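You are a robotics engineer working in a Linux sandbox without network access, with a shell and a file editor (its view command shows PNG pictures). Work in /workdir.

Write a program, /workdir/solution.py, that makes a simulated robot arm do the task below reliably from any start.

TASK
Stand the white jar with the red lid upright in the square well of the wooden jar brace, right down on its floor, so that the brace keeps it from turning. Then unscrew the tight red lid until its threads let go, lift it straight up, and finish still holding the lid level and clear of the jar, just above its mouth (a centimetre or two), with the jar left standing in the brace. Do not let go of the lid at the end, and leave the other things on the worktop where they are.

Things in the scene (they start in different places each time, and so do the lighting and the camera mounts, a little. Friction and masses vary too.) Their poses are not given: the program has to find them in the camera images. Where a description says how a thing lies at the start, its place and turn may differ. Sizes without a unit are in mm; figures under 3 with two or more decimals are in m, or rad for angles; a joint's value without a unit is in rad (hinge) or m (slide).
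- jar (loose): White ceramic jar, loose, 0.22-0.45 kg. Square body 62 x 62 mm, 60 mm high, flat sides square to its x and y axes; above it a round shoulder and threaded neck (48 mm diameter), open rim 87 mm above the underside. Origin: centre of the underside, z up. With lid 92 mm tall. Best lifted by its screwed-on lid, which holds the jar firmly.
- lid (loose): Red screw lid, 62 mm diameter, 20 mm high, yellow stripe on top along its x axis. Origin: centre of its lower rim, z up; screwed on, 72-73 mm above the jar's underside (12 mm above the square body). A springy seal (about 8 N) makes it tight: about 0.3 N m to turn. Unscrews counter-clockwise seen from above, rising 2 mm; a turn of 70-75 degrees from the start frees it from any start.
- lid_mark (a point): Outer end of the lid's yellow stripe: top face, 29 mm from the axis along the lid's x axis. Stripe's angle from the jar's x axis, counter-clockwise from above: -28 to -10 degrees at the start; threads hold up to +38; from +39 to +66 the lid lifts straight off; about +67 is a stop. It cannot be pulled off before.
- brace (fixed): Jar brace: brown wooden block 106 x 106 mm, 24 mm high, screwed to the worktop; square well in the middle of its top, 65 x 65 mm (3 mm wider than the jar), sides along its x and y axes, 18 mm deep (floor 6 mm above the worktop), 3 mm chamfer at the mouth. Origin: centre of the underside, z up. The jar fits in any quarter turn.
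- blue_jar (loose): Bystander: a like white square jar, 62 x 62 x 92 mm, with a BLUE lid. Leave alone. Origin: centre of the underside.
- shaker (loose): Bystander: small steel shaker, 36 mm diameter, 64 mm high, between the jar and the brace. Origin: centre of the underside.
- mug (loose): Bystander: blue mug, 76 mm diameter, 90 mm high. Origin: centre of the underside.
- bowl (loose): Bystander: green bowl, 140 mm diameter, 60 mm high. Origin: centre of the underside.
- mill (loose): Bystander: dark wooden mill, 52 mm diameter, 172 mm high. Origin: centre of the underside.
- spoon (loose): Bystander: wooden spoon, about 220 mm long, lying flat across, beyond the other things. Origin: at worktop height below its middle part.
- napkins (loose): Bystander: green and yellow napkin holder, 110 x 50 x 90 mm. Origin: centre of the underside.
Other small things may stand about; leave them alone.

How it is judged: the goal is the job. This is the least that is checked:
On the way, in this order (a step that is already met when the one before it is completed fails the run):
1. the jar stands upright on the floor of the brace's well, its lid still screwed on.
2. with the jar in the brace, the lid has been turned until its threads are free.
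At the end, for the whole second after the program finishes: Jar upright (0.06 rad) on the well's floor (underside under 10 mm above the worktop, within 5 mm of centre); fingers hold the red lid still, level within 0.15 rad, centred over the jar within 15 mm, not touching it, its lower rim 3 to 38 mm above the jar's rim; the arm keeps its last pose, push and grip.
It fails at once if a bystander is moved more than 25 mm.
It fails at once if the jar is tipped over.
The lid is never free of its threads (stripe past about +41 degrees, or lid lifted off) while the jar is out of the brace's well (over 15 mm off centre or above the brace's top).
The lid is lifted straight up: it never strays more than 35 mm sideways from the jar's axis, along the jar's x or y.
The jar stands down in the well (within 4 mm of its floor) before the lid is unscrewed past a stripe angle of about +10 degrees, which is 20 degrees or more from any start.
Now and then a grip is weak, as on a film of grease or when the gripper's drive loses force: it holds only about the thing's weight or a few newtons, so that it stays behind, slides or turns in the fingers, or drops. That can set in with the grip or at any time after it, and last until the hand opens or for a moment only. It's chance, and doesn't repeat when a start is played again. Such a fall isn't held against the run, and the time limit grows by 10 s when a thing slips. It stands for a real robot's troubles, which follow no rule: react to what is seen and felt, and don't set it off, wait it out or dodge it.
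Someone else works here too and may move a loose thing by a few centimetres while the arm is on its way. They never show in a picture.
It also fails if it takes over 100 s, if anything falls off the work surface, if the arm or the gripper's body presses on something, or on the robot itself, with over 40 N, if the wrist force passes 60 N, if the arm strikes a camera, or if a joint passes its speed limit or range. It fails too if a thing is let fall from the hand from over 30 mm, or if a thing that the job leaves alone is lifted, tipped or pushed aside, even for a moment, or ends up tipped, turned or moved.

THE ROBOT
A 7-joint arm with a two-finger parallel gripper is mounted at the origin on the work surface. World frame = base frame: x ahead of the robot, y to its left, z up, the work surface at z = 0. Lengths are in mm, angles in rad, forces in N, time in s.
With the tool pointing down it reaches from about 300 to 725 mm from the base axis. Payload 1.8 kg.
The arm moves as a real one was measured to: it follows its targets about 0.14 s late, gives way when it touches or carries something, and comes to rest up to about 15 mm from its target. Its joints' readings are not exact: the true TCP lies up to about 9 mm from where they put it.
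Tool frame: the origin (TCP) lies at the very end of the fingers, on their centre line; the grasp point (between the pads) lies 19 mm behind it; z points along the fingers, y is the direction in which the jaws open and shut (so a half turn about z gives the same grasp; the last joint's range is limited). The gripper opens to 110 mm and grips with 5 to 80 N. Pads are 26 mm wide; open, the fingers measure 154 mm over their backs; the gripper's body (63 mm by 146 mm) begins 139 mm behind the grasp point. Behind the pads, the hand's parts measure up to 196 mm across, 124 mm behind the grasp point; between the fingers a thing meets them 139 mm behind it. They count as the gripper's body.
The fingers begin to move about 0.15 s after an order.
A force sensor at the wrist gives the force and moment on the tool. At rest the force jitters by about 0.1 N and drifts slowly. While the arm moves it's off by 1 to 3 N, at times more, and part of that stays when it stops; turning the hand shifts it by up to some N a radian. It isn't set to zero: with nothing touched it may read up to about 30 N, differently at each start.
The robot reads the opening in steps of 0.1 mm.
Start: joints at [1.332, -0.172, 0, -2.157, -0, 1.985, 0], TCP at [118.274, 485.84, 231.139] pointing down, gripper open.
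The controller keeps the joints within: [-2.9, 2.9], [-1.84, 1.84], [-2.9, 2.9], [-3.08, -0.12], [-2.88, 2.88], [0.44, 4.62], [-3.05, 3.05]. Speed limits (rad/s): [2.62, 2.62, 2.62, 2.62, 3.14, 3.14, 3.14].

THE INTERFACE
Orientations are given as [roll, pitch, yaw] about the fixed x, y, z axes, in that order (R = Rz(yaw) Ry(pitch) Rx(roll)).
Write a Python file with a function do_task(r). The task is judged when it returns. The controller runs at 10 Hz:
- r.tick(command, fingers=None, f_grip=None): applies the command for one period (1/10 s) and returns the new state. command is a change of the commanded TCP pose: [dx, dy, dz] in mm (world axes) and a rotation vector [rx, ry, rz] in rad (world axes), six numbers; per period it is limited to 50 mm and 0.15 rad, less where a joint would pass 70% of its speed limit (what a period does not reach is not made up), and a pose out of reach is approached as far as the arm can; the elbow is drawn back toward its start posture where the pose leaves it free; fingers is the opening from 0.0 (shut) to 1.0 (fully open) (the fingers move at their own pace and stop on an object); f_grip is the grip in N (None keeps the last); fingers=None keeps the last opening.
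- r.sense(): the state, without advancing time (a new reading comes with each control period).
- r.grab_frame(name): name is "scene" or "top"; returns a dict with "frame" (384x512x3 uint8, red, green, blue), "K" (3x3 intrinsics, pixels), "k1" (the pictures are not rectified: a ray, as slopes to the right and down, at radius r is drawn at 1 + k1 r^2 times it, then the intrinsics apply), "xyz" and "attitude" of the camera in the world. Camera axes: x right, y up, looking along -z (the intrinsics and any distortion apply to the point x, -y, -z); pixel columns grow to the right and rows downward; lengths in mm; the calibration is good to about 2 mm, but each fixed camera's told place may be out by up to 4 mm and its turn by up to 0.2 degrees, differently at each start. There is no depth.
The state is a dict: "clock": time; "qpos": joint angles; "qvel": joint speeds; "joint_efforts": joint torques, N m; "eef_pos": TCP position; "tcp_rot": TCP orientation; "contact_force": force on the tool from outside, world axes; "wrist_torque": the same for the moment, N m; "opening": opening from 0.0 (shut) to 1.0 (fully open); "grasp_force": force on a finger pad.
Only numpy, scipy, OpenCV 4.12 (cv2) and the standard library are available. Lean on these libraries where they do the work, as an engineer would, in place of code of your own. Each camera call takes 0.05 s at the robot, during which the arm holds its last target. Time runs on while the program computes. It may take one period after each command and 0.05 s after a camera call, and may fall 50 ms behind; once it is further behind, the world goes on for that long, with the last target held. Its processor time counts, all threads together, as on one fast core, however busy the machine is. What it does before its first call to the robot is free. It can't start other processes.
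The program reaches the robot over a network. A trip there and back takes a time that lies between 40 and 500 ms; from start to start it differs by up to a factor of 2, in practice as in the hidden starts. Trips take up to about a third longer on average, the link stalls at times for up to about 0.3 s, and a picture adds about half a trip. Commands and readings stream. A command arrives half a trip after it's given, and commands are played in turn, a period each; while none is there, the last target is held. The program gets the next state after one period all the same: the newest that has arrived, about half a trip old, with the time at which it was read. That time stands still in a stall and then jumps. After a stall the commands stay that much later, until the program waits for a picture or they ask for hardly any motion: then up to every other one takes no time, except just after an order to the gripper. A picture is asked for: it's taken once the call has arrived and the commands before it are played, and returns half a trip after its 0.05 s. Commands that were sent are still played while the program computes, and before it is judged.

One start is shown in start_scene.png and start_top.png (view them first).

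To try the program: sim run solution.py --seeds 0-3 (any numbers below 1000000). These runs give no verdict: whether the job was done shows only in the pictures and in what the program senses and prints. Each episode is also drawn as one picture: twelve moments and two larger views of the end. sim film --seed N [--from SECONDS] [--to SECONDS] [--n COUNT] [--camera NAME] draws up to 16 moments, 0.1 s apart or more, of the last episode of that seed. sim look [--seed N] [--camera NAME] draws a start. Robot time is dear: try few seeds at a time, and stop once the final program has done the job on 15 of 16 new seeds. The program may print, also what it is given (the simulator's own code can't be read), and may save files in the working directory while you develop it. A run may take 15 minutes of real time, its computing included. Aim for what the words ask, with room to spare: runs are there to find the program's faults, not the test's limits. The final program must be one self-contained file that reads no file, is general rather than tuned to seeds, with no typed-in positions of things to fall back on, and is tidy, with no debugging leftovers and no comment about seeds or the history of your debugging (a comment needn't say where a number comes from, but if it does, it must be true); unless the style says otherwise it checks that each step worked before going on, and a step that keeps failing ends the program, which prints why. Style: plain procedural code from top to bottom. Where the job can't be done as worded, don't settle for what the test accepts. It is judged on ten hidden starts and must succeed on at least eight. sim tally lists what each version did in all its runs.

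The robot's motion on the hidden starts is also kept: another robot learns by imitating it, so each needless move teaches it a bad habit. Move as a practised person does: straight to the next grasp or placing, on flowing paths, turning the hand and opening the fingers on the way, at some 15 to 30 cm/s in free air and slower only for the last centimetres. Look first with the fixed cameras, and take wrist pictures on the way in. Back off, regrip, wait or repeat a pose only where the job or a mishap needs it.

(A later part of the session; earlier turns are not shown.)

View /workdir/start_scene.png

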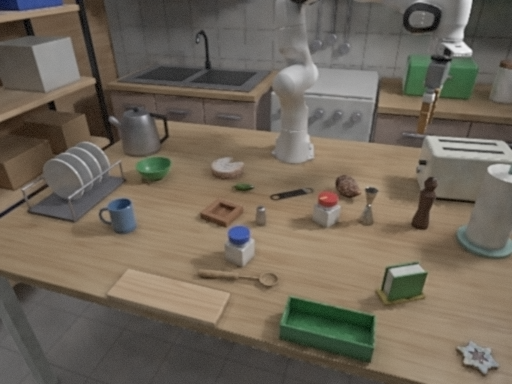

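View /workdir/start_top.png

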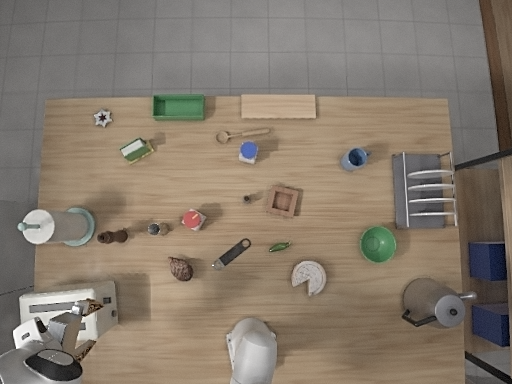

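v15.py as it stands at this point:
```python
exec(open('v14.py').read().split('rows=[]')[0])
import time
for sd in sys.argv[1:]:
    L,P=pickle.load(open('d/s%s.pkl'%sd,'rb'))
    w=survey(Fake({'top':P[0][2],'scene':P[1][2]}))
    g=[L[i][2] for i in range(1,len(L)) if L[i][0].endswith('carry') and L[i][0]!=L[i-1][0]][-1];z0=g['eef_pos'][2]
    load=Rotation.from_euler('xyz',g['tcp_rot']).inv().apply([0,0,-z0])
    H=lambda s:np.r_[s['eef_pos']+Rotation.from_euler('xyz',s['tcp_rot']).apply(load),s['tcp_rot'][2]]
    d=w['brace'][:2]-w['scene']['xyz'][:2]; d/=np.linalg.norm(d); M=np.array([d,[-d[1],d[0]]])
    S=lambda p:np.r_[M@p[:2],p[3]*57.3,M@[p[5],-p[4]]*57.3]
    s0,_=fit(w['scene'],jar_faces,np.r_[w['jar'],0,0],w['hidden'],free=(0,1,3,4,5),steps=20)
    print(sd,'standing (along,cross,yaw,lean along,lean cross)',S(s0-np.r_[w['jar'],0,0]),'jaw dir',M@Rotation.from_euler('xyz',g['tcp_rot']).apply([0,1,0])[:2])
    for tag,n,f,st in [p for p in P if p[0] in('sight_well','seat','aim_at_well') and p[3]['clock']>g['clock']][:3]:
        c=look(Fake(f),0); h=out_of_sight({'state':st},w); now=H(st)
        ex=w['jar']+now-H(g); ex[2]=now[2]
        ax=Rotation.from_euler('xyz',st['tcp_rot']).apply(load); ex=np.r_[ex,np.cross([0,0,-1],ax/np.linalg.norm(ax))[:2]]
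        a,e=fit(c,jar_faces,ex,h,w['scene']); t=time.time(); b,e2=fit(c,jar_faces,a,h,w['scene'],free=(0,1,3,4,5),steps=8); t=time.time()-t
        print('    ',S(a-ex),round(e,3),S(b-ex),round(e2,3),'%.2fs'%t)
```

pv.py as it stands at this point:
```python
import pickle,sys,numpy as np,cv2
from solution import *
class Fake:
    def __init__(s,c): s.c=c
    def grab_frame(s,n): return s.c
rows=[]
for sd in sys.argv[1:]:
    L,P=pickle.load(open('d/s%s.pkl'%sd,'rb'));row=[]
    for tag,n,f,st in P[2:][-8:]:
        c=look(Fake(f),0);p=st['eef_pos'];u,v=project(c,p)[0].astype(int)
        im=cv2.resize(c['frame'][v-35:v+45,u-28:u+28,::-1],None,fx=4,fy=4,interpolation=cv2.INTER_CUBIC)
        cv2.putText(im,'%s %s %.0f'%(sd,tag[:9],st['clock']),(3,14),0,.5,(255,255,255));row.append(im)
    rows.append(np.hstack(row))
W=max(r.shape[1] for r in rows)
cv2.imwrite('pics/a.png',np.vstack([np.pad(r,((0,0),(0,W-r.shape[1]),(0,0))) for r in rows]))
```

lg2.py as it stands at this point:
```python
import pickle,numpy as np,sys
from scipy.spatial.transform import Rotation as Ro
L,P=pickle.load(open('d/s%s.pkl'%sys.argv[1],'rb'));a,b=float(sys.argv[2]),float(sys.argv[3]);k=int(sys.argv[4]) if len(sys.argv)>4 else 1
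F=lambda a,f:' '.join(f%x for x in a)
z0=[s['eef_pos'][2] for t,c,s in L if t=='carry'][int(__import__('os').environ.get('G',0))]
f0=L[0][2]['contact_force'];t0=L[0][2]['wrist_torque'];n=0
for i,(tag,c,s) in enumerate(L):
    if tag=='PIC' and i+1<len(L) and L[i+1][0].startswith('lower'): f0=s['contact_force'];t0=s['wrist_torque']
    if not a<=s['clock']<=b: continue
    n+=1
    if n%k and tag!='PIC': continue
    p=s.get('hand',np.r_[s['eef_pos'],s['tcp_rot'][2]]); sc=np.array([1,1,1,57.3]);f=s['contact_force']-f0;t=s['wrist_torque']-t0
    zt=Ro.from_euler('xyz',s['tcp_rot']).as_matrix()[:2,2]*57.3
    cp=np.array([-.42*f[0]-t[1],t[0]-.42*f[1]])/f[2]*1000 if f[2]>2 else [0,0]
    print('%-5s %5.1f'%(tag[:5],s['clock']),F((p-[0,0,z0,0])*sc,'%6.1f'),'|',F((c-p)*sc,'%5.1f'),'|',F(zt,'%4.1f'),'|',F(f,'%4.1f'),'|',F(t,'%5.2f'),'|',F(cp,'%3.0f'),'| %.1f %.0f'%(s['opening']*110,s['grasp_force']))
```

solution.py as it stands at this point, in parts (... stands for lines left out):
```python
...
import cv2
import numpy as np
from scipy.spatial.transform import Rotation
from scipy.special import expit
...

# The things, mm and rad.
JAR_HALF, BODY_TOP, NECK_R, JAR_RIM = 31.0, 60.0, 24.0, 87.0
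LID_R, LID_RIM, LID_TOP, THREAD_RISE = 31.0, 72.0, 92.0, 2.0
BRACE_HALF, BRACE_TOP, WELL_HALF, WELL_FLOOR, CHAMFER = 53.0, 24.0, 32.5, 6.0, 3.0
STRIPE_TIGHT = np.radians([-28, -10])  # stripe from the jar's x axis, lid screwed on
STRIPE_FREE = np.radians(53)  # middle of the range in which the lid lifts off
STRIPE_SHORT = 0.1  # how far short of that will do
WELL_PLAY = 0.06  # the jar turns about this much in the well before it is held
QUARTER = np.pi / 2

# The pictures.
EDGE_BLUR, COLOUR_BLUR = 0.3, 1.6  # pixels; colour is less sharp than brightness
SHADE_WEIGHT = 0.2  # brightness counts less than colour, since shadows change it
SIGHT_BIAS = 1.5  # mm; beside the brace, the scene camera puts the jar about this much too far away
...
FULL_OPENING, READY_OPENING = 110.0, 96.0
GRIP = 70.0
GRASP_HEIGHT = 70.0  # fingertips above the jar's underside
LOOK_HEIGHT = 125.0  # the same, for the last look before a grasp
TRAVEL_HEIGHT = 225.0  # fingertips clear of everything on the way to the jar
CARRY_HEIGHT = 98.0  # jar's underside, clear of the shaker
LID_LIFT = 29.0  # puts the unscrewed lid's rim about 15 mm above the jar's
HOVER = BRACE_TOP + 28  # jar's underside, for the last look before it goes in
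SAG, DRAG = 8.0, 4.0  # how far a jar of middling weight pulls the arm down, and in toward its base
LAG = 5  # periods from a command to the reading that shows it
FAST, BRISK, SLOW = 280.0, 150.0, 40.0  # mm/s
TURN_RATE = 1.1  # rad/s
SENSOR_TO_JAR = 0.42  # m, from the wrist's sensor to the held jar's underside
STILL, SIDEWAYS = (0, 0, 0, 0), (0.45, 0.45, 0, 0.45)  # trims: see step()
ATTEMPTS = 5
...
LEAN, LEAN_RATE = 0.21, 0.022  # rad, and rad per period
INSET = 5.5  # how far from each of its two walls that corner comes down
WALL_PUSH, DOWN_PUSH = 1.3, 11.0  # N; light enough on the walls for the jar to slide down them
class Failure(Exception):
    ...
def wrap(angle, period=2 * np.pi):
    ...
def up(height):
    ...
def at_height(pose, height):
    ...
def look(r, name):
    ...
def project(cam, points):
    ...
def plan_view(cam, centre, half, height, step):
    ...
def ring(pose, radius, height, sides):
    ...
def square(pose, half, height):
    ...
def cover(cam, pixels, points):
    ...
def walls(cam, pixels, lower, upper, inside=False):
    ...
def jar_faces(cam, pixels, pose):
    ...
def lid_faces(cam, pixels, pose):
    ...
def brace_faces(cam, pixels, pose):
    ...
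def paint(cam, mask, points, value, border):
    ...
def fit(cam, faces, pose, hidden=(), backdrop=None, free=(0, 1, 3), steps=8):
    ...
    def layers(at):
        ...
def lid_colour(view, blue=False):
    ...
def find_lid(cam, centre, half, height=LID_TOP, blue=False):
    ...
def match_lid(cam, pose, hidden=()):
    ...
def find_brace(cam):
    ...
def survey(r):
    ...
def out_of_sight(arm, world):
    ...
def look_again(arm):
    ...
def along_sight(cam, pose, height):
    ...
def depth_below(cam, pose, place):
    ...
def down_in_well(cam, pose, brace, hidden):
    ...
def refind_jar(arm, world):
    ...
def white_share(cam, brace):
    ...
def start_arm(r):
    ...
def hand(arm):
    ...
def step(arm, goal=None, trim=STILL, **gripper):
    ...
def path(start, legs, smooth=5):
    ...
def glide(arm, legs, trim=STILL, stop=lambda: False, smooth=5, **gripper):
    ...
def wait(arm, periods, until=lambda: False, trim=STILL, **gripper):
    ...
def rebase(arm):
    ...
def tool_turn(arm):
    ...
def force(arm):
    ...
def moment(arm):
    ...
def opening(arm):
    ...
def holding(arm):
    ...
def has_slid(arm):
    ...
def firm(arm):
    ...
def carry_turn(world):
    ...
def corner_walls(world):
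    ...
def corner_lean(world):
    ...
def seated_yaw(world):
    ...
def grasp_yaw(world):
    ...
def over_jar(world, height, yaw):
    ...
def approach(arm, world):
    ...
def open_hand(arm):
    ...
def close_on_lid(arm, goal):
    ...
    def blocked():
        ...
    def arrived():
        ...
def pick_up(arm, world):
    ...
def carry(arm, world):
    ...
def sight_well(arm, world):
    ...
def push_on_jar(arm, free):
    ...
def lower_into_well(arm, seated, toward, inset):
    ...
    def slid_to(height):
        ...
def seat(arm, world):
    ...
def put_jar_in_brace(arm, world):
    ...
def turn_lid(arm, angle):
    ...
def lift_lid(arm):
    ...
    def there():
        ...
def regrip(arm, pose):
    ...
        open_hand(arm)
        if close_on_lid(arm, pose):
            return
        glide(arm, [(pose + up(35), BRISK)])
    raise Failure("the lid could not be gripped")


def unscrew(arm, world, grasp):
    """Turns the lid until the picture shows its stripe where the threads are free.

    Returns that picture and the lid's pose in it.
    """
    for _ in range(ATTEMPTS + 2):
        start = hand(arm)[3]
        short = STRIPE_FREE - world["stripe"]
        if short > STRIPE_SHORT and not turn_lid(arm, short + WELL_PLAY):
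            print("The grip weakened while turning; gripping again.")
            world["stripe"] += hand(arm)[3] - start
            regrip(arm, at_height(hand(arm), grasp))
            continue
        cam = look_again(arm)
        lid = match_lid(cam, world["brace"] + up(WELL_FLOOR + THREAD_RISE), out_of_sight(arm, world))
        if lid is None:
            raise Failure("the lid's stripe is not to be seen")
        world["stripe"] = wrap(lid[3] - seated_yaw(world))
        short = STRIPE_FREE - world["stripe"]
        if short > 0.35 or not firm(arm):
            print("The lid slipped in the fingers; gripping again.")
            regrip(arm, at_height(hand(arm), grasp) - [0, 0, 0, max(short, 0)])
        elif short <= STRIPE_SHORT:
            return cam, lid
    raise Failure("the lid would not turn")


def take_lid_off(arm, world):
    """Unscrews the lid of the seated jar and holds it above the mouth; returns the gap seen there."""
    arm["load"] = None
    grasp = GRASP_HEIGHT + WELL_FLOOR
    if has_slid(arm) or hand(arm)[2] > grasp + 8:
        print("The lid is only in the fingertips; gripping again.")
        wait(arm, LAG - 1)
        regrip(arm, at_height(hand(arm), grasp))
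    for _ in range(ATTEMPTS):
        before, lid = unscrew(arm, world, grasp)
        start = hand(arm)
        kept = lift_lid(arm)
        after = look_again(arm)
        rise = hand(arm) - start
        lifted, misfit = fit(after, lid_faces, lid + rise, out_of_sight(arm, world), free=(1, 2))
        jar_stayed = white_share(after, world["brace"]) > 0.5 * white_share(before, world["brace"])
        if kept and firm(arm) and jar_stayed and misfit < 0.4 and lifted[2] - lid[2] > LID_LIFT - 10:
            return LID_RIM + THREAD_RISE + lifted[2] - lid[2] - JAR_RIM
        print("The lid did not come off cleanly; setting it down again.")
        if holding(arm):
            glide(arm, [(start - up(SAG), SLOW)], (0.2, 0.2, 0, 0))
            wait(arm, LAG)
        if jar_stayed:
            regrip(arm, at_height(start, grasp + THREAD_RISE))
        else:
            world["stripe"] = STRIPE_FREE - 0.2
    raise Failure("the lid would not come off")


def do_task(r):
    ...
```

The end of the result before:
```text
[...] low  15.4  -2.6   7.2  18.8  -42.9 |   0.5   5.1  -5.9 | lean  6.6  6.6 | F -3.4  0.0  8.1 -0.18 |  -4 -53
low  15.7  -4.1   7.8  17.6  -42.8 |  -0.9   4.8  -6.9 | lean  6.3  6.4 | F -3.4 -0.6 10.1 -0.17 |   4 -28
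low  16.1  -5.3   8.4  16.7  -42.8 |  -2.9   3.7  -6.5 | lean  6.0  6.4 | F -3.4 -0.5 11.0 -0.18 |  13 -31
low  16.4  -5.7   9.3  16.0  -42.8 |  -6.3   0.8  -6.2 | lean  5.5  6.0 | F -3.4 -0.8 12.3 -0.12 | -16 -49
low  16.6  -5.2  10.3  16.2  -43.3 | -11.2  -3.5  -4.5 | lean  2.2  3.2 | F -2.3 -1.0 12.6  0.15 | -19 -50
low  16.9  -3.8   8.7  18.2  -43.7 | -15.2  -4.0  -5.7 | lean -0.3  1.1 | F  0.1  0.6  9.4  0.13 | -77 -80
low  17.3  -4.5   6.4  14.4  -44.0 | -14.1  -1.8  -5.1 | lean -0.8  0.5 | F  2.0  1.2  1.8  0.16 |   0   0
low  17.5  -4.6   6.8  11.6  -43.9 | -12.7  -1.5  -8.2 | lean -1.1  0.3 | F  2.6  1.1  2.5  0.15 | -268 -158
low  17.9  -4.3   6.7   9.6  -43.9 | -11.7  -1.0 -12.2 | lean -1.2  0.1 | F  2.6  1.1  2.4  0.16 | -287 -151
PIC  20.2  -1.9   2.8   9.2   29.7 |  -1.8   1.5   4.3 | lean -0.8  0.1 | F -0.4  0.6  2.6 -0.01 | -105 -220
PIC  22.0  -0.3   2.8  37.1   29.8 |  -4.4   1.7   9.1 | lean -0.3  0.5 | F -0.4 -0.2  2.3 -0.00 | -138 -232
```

```bash
cd /workdir && python3 v15.py 109 108 105 100; python3 v13.py 109 2>&1 | tail -1; python3 v14.py 109 >/dev/null; cp pics/a.png pics/b.png; python3 pv.py 109 105 108; python3 - <<'P'
import cv2,numpy as np
a,b=cv2.imread('/workdir/pics/a.png'),cv2.imread('/workdir/pics/b.png')
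b=np.pad(b,((0,a.shape[0]-b.shape[0]),(0,0),(0,0)));cv2.imwrite('/workdir/pics/a.png',np.hstack([a,b]))
P
python3 lg2.py 109 6.5 12.7 3 | cut -c1-140
```

View /workdir/pics/a.png

```text
109 standing (along,cross,yaw,lean along,lean cross) [ 18.1   8.3  -0.6 -15.7  -7.6] jaw dir [ 0.6  0.8]
     [-2.6  6.1  4.7  0.0  0.0] 0.19 [-14.6   1.3  -6.2  12.7   3.7] 0.18 0.07s
108 standing (along,cross,yaw,lean along,lean cross) [ 7.8 -4.5 -1.5 -6.4  3.2] jaw dir [ 0.1  1.0]
     [ 3.3  2.1 -0.8  0.0  0.0] 0.119 [ 3.1  1.6 -1.5  0.5  0.6] 0.122 0.04s
105 standing (along,cross,yaw,lean along,lean cross) [ 1.3 -3.4 -2.4 -0.2  2.3] jaw dir [ 0.8  0.7]
     [-1.1  1.1 -2.3  0.0  0.0] 0.129 [ 0.0  0.3 -2.6 -0.6  1.1] 0.127 0.08s
100 standing (along,cross,yaw,lean along,lean cross) [ 5.9 -3.0 -0.8 -5.1  2.6] jaw dir [-0.0  1.0]
     [ 0.9  2.5 -4.0  0.0  0.0] 0.174 [ 2.3  2.0 -4.7 -1.1  0.6] 0.172 0.04s
109 view -2.0 brace top-scene 1.2 jar top,scene 0.2 0.2 hover [(-13.3, -9.8)] implied by entry 2.0
close   6.8  600.2 -157.4   10.9  -34.5 |  -1.3  -1.0  -3.8  -1.0 | -0.4 -0.0 |  0.6  0.2 -0.1 |  0.06  0.19  0.08 |   0   0 | 96.0 0
close   7.1  600.5 -155.6    5.4  -34.7 |  -2.9  -2.9   0.7  -0.7 | -0.4  0.4 |  0.6  0.2  0.2 |  0.06  0.19  0.08 |   0   0 | 96.0 0
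close   7.4  600.7 -155.1    4.2  -34.7 |  -5.0  -4.1   0.8  -0.6 | -0.4  0.5 |  0.7 -0.0  0.6 |  0.05  0.19  0.07 |   0   0 | 96.0 0
close   7.7  599.7 -155.8    2.0  -34.6 |  -5.0  -3.4   3.0  -0.7 | -0.4  0.5 |  0.2  0.5  0.4 |  0.06  0.20  0.09 |   0   0 | 96.0 0
close   8.0  598.7 -156.7    0.3  -34.6 |  -4.1  -2.6   4.7  -0.7 | -0.4  0.5 |  0.5  0.2  0.0 |  0.05  0.19  0.09 |   0   0 | 96.0 0
carry   8.3  599.5 -156.3    0.0  -34.5 |  -4.9  -3.0   6.6  -0.8 | -0.3  0.4 |  1.0  0.2  0.6 | -0.00  0.15  0.09 |   0   0 | 57.9 70
carry   8.6  599.6 -156.4    0.0  -34.5 |  -5.0  -2.9  41.0  -0.8 | -0.3  0.5 |  0.9  0.3  0.6 |  0.01  0.22  0.08 |   0   0 | 57.9 70
carry   8.9  598.4 -156.7    5.5  -34.5 |  -3.9  -2.3  89.3  -0.8 | -0.4  0.4 |  0.4  0.3 -4.9 |  0.03  0.16  0.07 |   0   0 | 57.9 70
carry   9.2  596.2 -154.6   55.8  -34.5 | -13.7  23.6  71.2  -1.3 | -0.4  0.7 |  1.9 -0.4 -4.0 |  0.02  0.17  0.09 |   0   0 | 57.9 70
carry   9.5  594.0 -145.3  108.0  -34.8 | -40.3  81.6  20.1  -2.0 | -0.0  0.7 |  0.7 -1.5 -2.4 | -0.16  0.25  0.09 |   0   0 | 57.9 70
carry   9.8  576.2  -88.4  118.9  -35.8 | -52.0  93.7   9.3  -2.0 | -0.7  1.2 |  2.0  0.8 -0.7 | -0.07  0.12  0.08 |   0   0 | 57.9 70
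carry  10.0  545.9  -19.7  117.2  -36.6 | -51.2  94.0  10.9  -2.3 | -1.5  1.3 |  2.2  0.9 -2.6 |  0.06  0.12  0.07 |   0   0 | 57.9 70
carry  10.4  509.2   53.9  118.4  -37.6 | -44.0  89.3   9.8  -2.3 | -1.7  0.6 |  0.2 -1.2 -3.3 |  0.05  0.12  0.08 |   0   0 | 57.9 70
carry  10.7  479.5  116.8  118.3  -38.5 | -43.7  95.4   9.8  -2.4 | -1.7 -0.4 | -0.0 -0.6 -3.3 |  0.02  0.11  0.08 |   0   0 | 57.9 70
carry  10.8  465.0  147.0  117.8  -39.2 | -53.0 120.7   3.4  -2.6 | -2.3 -1.0 |  0.3 -1.1 -3.6 |  0.17 -0.08  0.07 |   0   0 | 57.9 70
carry  11.3  413.0  243.6  121.5  -40.7 |  -4.3  31.7 -32.0  -1.2 | -6.5 -5.7 |  1.5  0.2 -2.3 |  0.51 -0.13  0.06 |   0   0 | 57.9 70
carry  11.6  402.3  274.4  104.8  -41.3 |   6.4   1.0 -40.2  -0.6 | -8.5 -7.2 |  1.2  1.7 -2.0 |  0.72 -0.22  0.05 |   0   0 | 57.9 70
carry  11.9  403.7  277.8   73.0  -41.5 |   5.0  -2.5 -12.8  -0.4 | -9.5 -7.6 |  1.0  0.8 -2.9 |  0.63 -0.40  0.08 |   0   0 | 57.9 70
PIC    12.6  405.3  276.8   54.0  -41.5 |   3.4  -1.5   6.2  -0.4 | -9.6 -8.0 |  0.0  0.0  0.0 |  0.00  0.00  0.00 |   0   0 | 57.9 70
```

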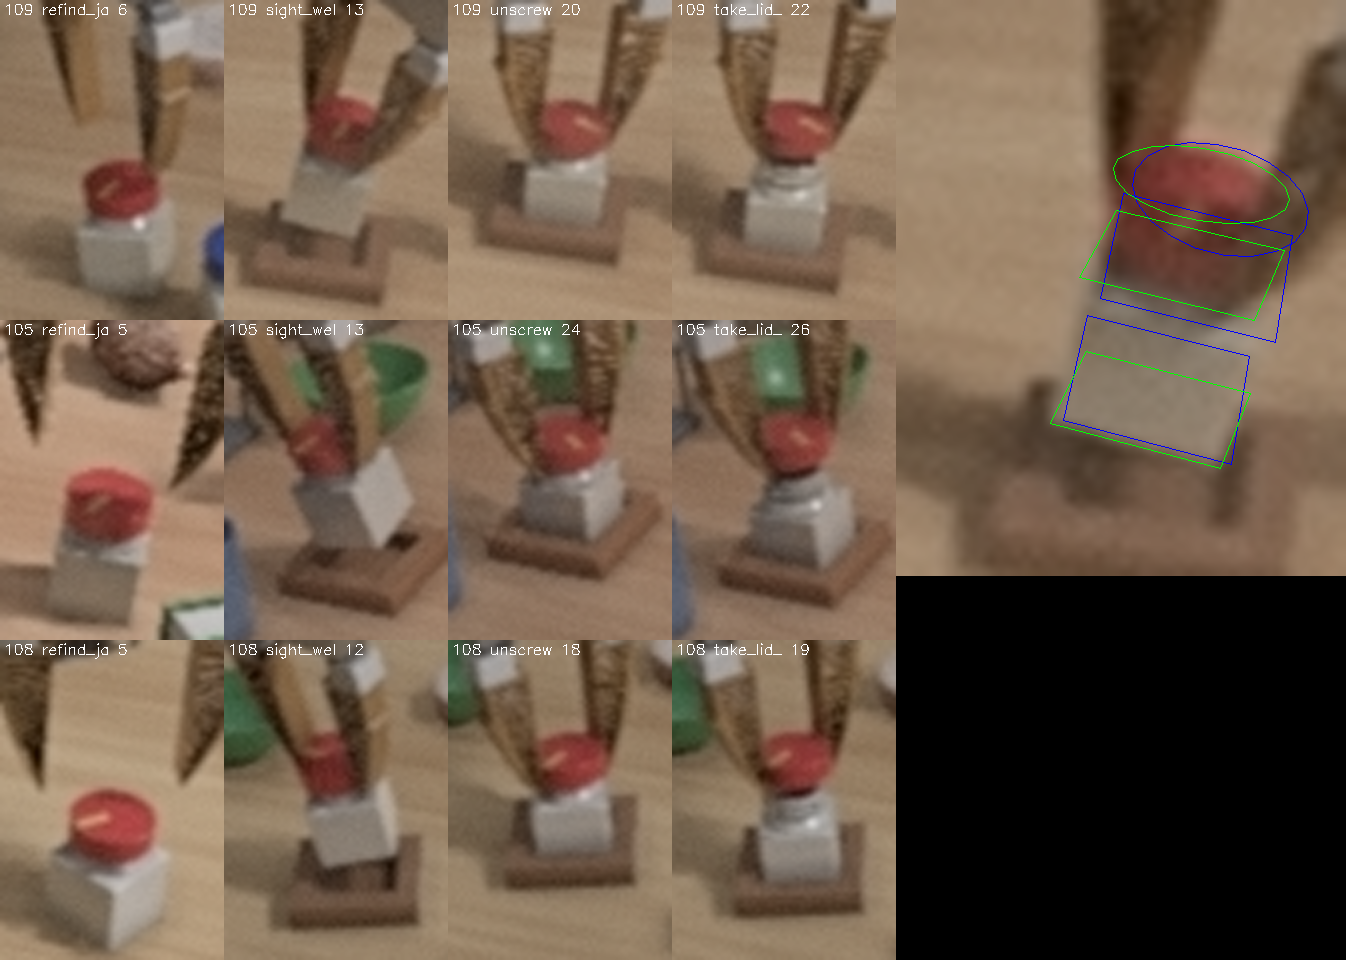

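```bash
cd /workdir && python3 - <<'P'
t=open('solution.py').read()
def rep(a,b,n=1):
    global t
    assert t.count(a)==n,(t.count(a),a)
    t=t.replace(a,b)
rep('STRIPE_SHORT = 0.1  # how far short of that will do','STRIPE_SHORT, STRIPE_PAST = 0.1, 0.22  # how far short of that, or past it, will do')
rep('''        if short > STRIPE_SHORT and not turn_lid(arm, short + WELL_PLAY):
''','''        if not stripe_is_free(world) and not turn_lid(arm, short + WELL_PLAY):
''')
rep('elif short <= STRIPE_SHORT:','elif stripe_is_free(world):')
rep('''def unscrew(''','''def stripe_is_free(world):
    return -STRIPE_SHORT <= world["stripe"] - STRIPE_FREE <= STRIPE_PAST


def unscrew(''')
rep('''        else:
            world["stripe"] = STRIPE_FREE - 0.2
''','''        else:
            world["stripe"] = STRIPE_FREE + (0.25 if world["stripe"] > STRIPE_FREE + 0.1 else -0.15)
''')
rep('''        if jar_stayed:
            regrip(arm, at_height(start, grasp + THREAD_RISE))
        else:
''','''        if jar_stayed:
            regrip(arm, at_height(start, grasp + THREAD_RISE))
        else:  # the threads still hold, so the stripe is nearer an end of the free range than it looked
''')
open('solution.py','w').write(t)
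P
awk 'length>120' solution.py; sim run solution.py --seeds 200-207 | grep -v "printed\|drawn"
```

```text
seed 200: ran (21.02 s, 0.37 s of it while the program computed)
  peaks (forces smoothed over 0.04 s; joint_speed as a share of its limit): {'wrist_N': 8.27, 'joint_speed': 0.35}
    Done: the jar stands in the brace; its lid, turned to 53 degrees, is held about 15 mm above its rim.
seed 201: ran (20.36 s, 0.39 s of it while the program computed)
  peaks (forces smoothed over 0.04 s; joint_speed as a share of its limit): {'wrist_N': 7.83, 'joint_speed': 0.38}
    Done: the jar stands in the brace; its lid, turned to 50 degrees, is held about 14 mm above its rim.
seed 202: ran (18.82 s, 0.34 s of it while the program computed)
  peaks (forces smoothed over 0.04 s; joint_speed as a share of its limit): {'wrist_N': 9.41, 'joint_speed': 0.35}
    Done: the jar stands in the brace; its lid, turned to 55 degrees, is held about 14 mm above its rim.
seed 203: ran (20.05 s, 0.41 s of it while the program computed)
  peaks (forces smoothed over 0.04 s; joint_speed as a share of its limit): {'wrist_N': 8.93, 'joint_speed': 0.34}
    Done: the jar stands in the brace; its lid, turned to 50 degrees, is held about 15 mm above its rim.
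seed 204: ran (32.02 s, 0.53 s of it while the program computed)
  peaks (forces smoothed over 0.04 s; joint_speed as a share of its limit): {'wrist_N': 9.81, 'joint_speed': 0.35}
    The jar slipped; taking it again.
    The jar has slid down in the fingers.
    The jar sticks in the mouth of the well; lining it up again.
    The jar has slid down in the fingers.
    The lid is only in the fingertips; gripping again.
    Done: the jar stands in the brace; its lid, turned to 49 degrees, is held about 13 mm above its rim.
seed 205: ran (23.01 s, 0.44 s of it while the program computed)
  peaks (forces smoothed over 0.04 s; joint_speed as a share of its limit): {'wrist_N': 9.67, 'joint_speed': 0.35}
    Done: the jar stands in the brace; its lid, turned to 51 degrees, is held about 14 mm above its rim.
seed 206: ran (19.57 s, 0.41 s of it while the program computed)
  peaks (forces smoothed over 0.04 s; joint_speed as a share of its limit): {'wrist_N': 6.42, 'joint_speed': 0.35}
    Done: the jar stands in the brace; its lid, turned to 53 degrees, is held about 13 mm above its rim.
seed 207: ran (18.94 s, 0.47 s of it while the program computed)
  peaks (forces smoothed over 0.04 s; joint_speed as a share of its limit): {'wrist_N': 7.25, 'joint_speed': 0.35}
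    Done: the jar stands in the brace; its lid, turned to 56 degrees, is held about 15 mm above its rim.
8 run
```

```bash
cd /workdir && sim run solution.py --seeds 208-215 | grep -v "printed\|drawn"; sim tally | tail -4; python3 - <<'P'
import cv2,glob,numpy as np
ims=[]
for s in range(200,216):
    f=sorted(glob.glob('/workdir/pics/film_*_%d.png'%s))[-1]; im=cv2.imread(f)[675:1125,600:1200]
    b,g,r=np.moveaxis(im.astype(float)+5,-1,0)
    red=((np.log(r)-2*np.log(g)+np.log(b)>.35)&(r>1.6*b)&(r>90)).astype(np.float32); red[:120]=0
    y,x=np.unravel_index(cv2.GaussianBlur(red,(0,0),5).argmax(),red.shape)
    c=cv2.resize(im[y-30:y+50,x-40:x+40],None,fx=4,fy=4,interpolation=cv2.INTER_CUBIC); cv2.putText(c,str(s),(4,20),0,.7,(255,255,255),2); ims.append(c)
cv2.imwrite('/workdir/pics/a.png',np.vstack([np.hstack(ims[i:i+4]) for i in range(0,16,4)]))
P
```

View /workdir/pics/a.png

```text
seed 208: ran (19.49 s, 0.43 s of it while the program computed)
  peaks (forces smoothed over 0.04 s; joint_speed as a share of its limit): {'wrist_N': 8.33, 'joint_speed': 0.34}
    Done: the jar stands in the brace; its lid, turned to 56 degrees, is held about 14 mm above its rim.
seed 209: ran (21.21 s, 0.47 s of it while the program computed)
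  peaks (forces smoothed over 0.04 s; joint_speed as a share of its limit): {'wrist_N': 8.02, 'joint_speed': 0.36}
    Done: the jar stands in the brace; its lid, turned to 57 degrees, is held about 14 mm above its rim.
seed 210: ran (28.92 s, 0.55 s of it while the program computed)
  peaks (forces smoothed over 0.04 s; joint_speed as a share of its limit): {'wrist_N': 9.91, 'joint_speed': 0.64}
    The jar slipped; taking it again.
    Done: the jar stands in the brace; its lid, turned to 58 degrees, is held about 15 mm above its rim.
seed 211: ran (21.65 s, 0.42 s of it while the program computed)
  peaks (forces smoothed over 0.04 s; joint_speed as a share of its limit): {'wrist_N': 8.79, 'joint_speed': 0.35}
    Done: the jar stands in the brace; its lid, turned to 59 degrees, is held about 14 mm above its rim.
seed 212: ran (64.03 s, 0.88 s of it while the program computed)
  peaks (forces smoothed over 0.04 s; joint_speed as a share of its limit): {'wrist_N': 9.8, 'joint_speed': 0.31}
    The jar sticks in the mouth of the well; lining it up again.
    The jar sticks in the mouth of the well; lining it up again.
    The jar sticks in the mouth of the well; lining it up again.
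    The jar sticks in the mouth of the well; lining it up again.
    The jar sticks in the mouth of the well; lining it up again.
    Stopped: the jar will not go into the well
seed 213: ran (20.73 s, 0.21 s of it while the program computed)
  peaks (forces smoothed over 0.04 s; joint_speed as a share of its limit): {'wrist_N': 8.25, 'joint_speed': 0.35}
    Done: the jar stands in the brace; its lid, turned to 57 degrees, is held about 14 mm above its rim.
seed 214: ran (18.17 s, 0.46 s of it while the program computed)
  peaks (forces smoothed over 0.04 s; joint_speed as a share of its limit): {'wrist_N': 7.03, 'joint_speed': 0.41}
    Done: the jar stands in the brace; its lid, turned to 59 degrees, is held about 14 mm above its rim.
seed 215: ran (20.93 s, 0.43 s of it while the program computed)
  peaks (forces smoothed over 0.04 s; joint_speed as a share of its limit): {'wrist_N': 9.86, 'joint_speed': 0.35}
    Done: the jar stands in the brace; its lid, turned to 52 degrees, is held about 13 mm above its rim.
8 run
version 13, solution.py: 8 runs, on seeds 100-107; peak wrist force 11 N, highest fall 1 mm, largest shift of a thing to be left alone 0 mm
version 14, dev.py: 2 runs, on seeds 100,105; peak wrist force 11 N, highest fall 0 mm, largest shift of a thing to be left alone 0 mm
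version 15, dev.py: 3 runs, on seeds 105,108-109; peak wrist force 11 N, highest fall 0 mm, largest shift of a thing to be left alone 0 mm
version 16, solution.py as it stands: 16 runs, on seeds 200-215; peak wrist force 10 N, highest fall 1 mm, largest shift of a thing to be left alone 0 mm
```

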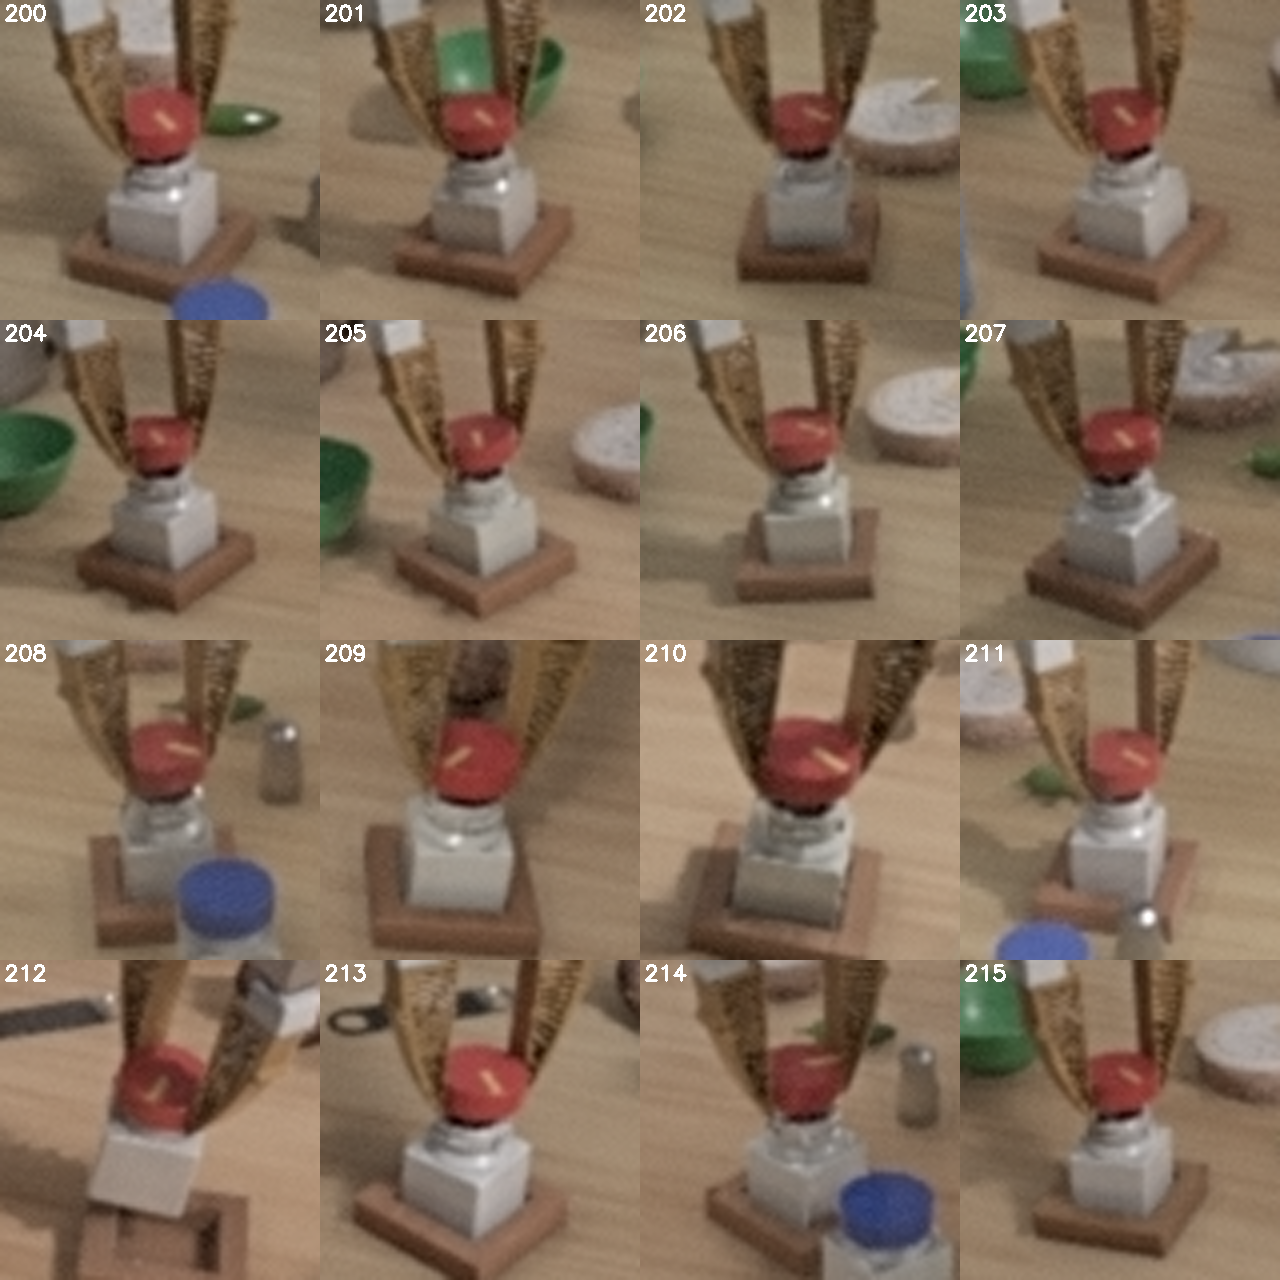

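```bash
cd /workdir && sim film --seed 212 --from 12 --to 21 --n 4 --camera scene; python3 - <<'P'
import cv2,glob,numpy as np,ast
f=sorted(glob.glob('/workdir/pics/part_*_212.png'))[-1]; im=cv2.imread(f); H,W=im.shape[:2]; print(im.shape)
out=[]
for i in range(2):
  for j in range(2):
    t=im[i*H//2:(i+1)*H//2,j*W//2:(j+1)*W//2]; b,g,r=np.moveaxis(t.astype(float)+5,-1,0)
    red=((np.log(r)-2*np.log(g)+np.log(b)>.35)&(r>1.6*b)&(r>90)).astype(np.float32); red[:120]=0
    y,x=np.unravel_index(cv2.GaussianBlur(red,(0,0),5).argmax(),red.shape)
    out.append(cv2.resize(t[y-25:y+60,x-45:x+35],None,fx=5,fy=5,interpolation=cv2.INTER_CUBIC))
cv2.imwrite('/workdir/pics/a.png',np.hstack(out))
src=open('/workdir/solution.py').read(); tr=ast.parse(src)
names=[n.id for n in ast.walk(tr) if isinstance(n,ast.Name) and isinstance(n.ctx,ast.Load)]
defs=[n.name for n in tr.body if isinstance(n,ast.FunctionDef)]+[x.id for n in tr.body if isinstance(n,ast.Assign) for x in ast.walk(n.targets[0]) if isinstance(x,ast.Name)]
print('unused',[d for d in defs if d not in names],'lines',src.count('\n'),'seed' in src,'open(' in src)
P
```

View /workdir/pics/a.png

```text
picture: /workdir/pics/part_3_212.png
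(900, 1200, 3)
unused ['do_task'] lines 886 False False
```

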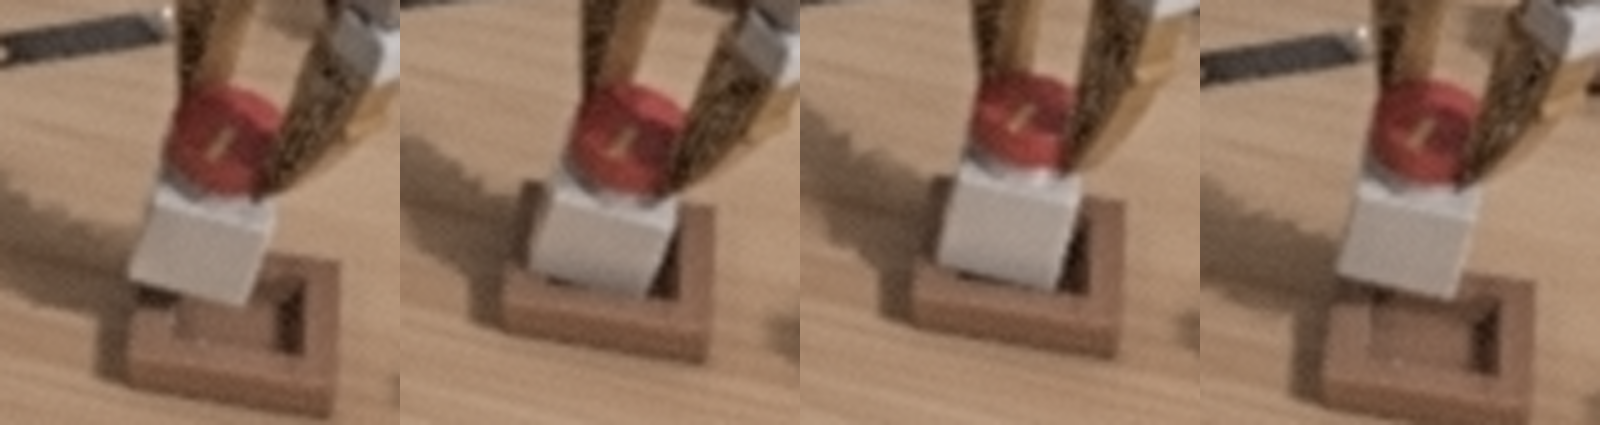

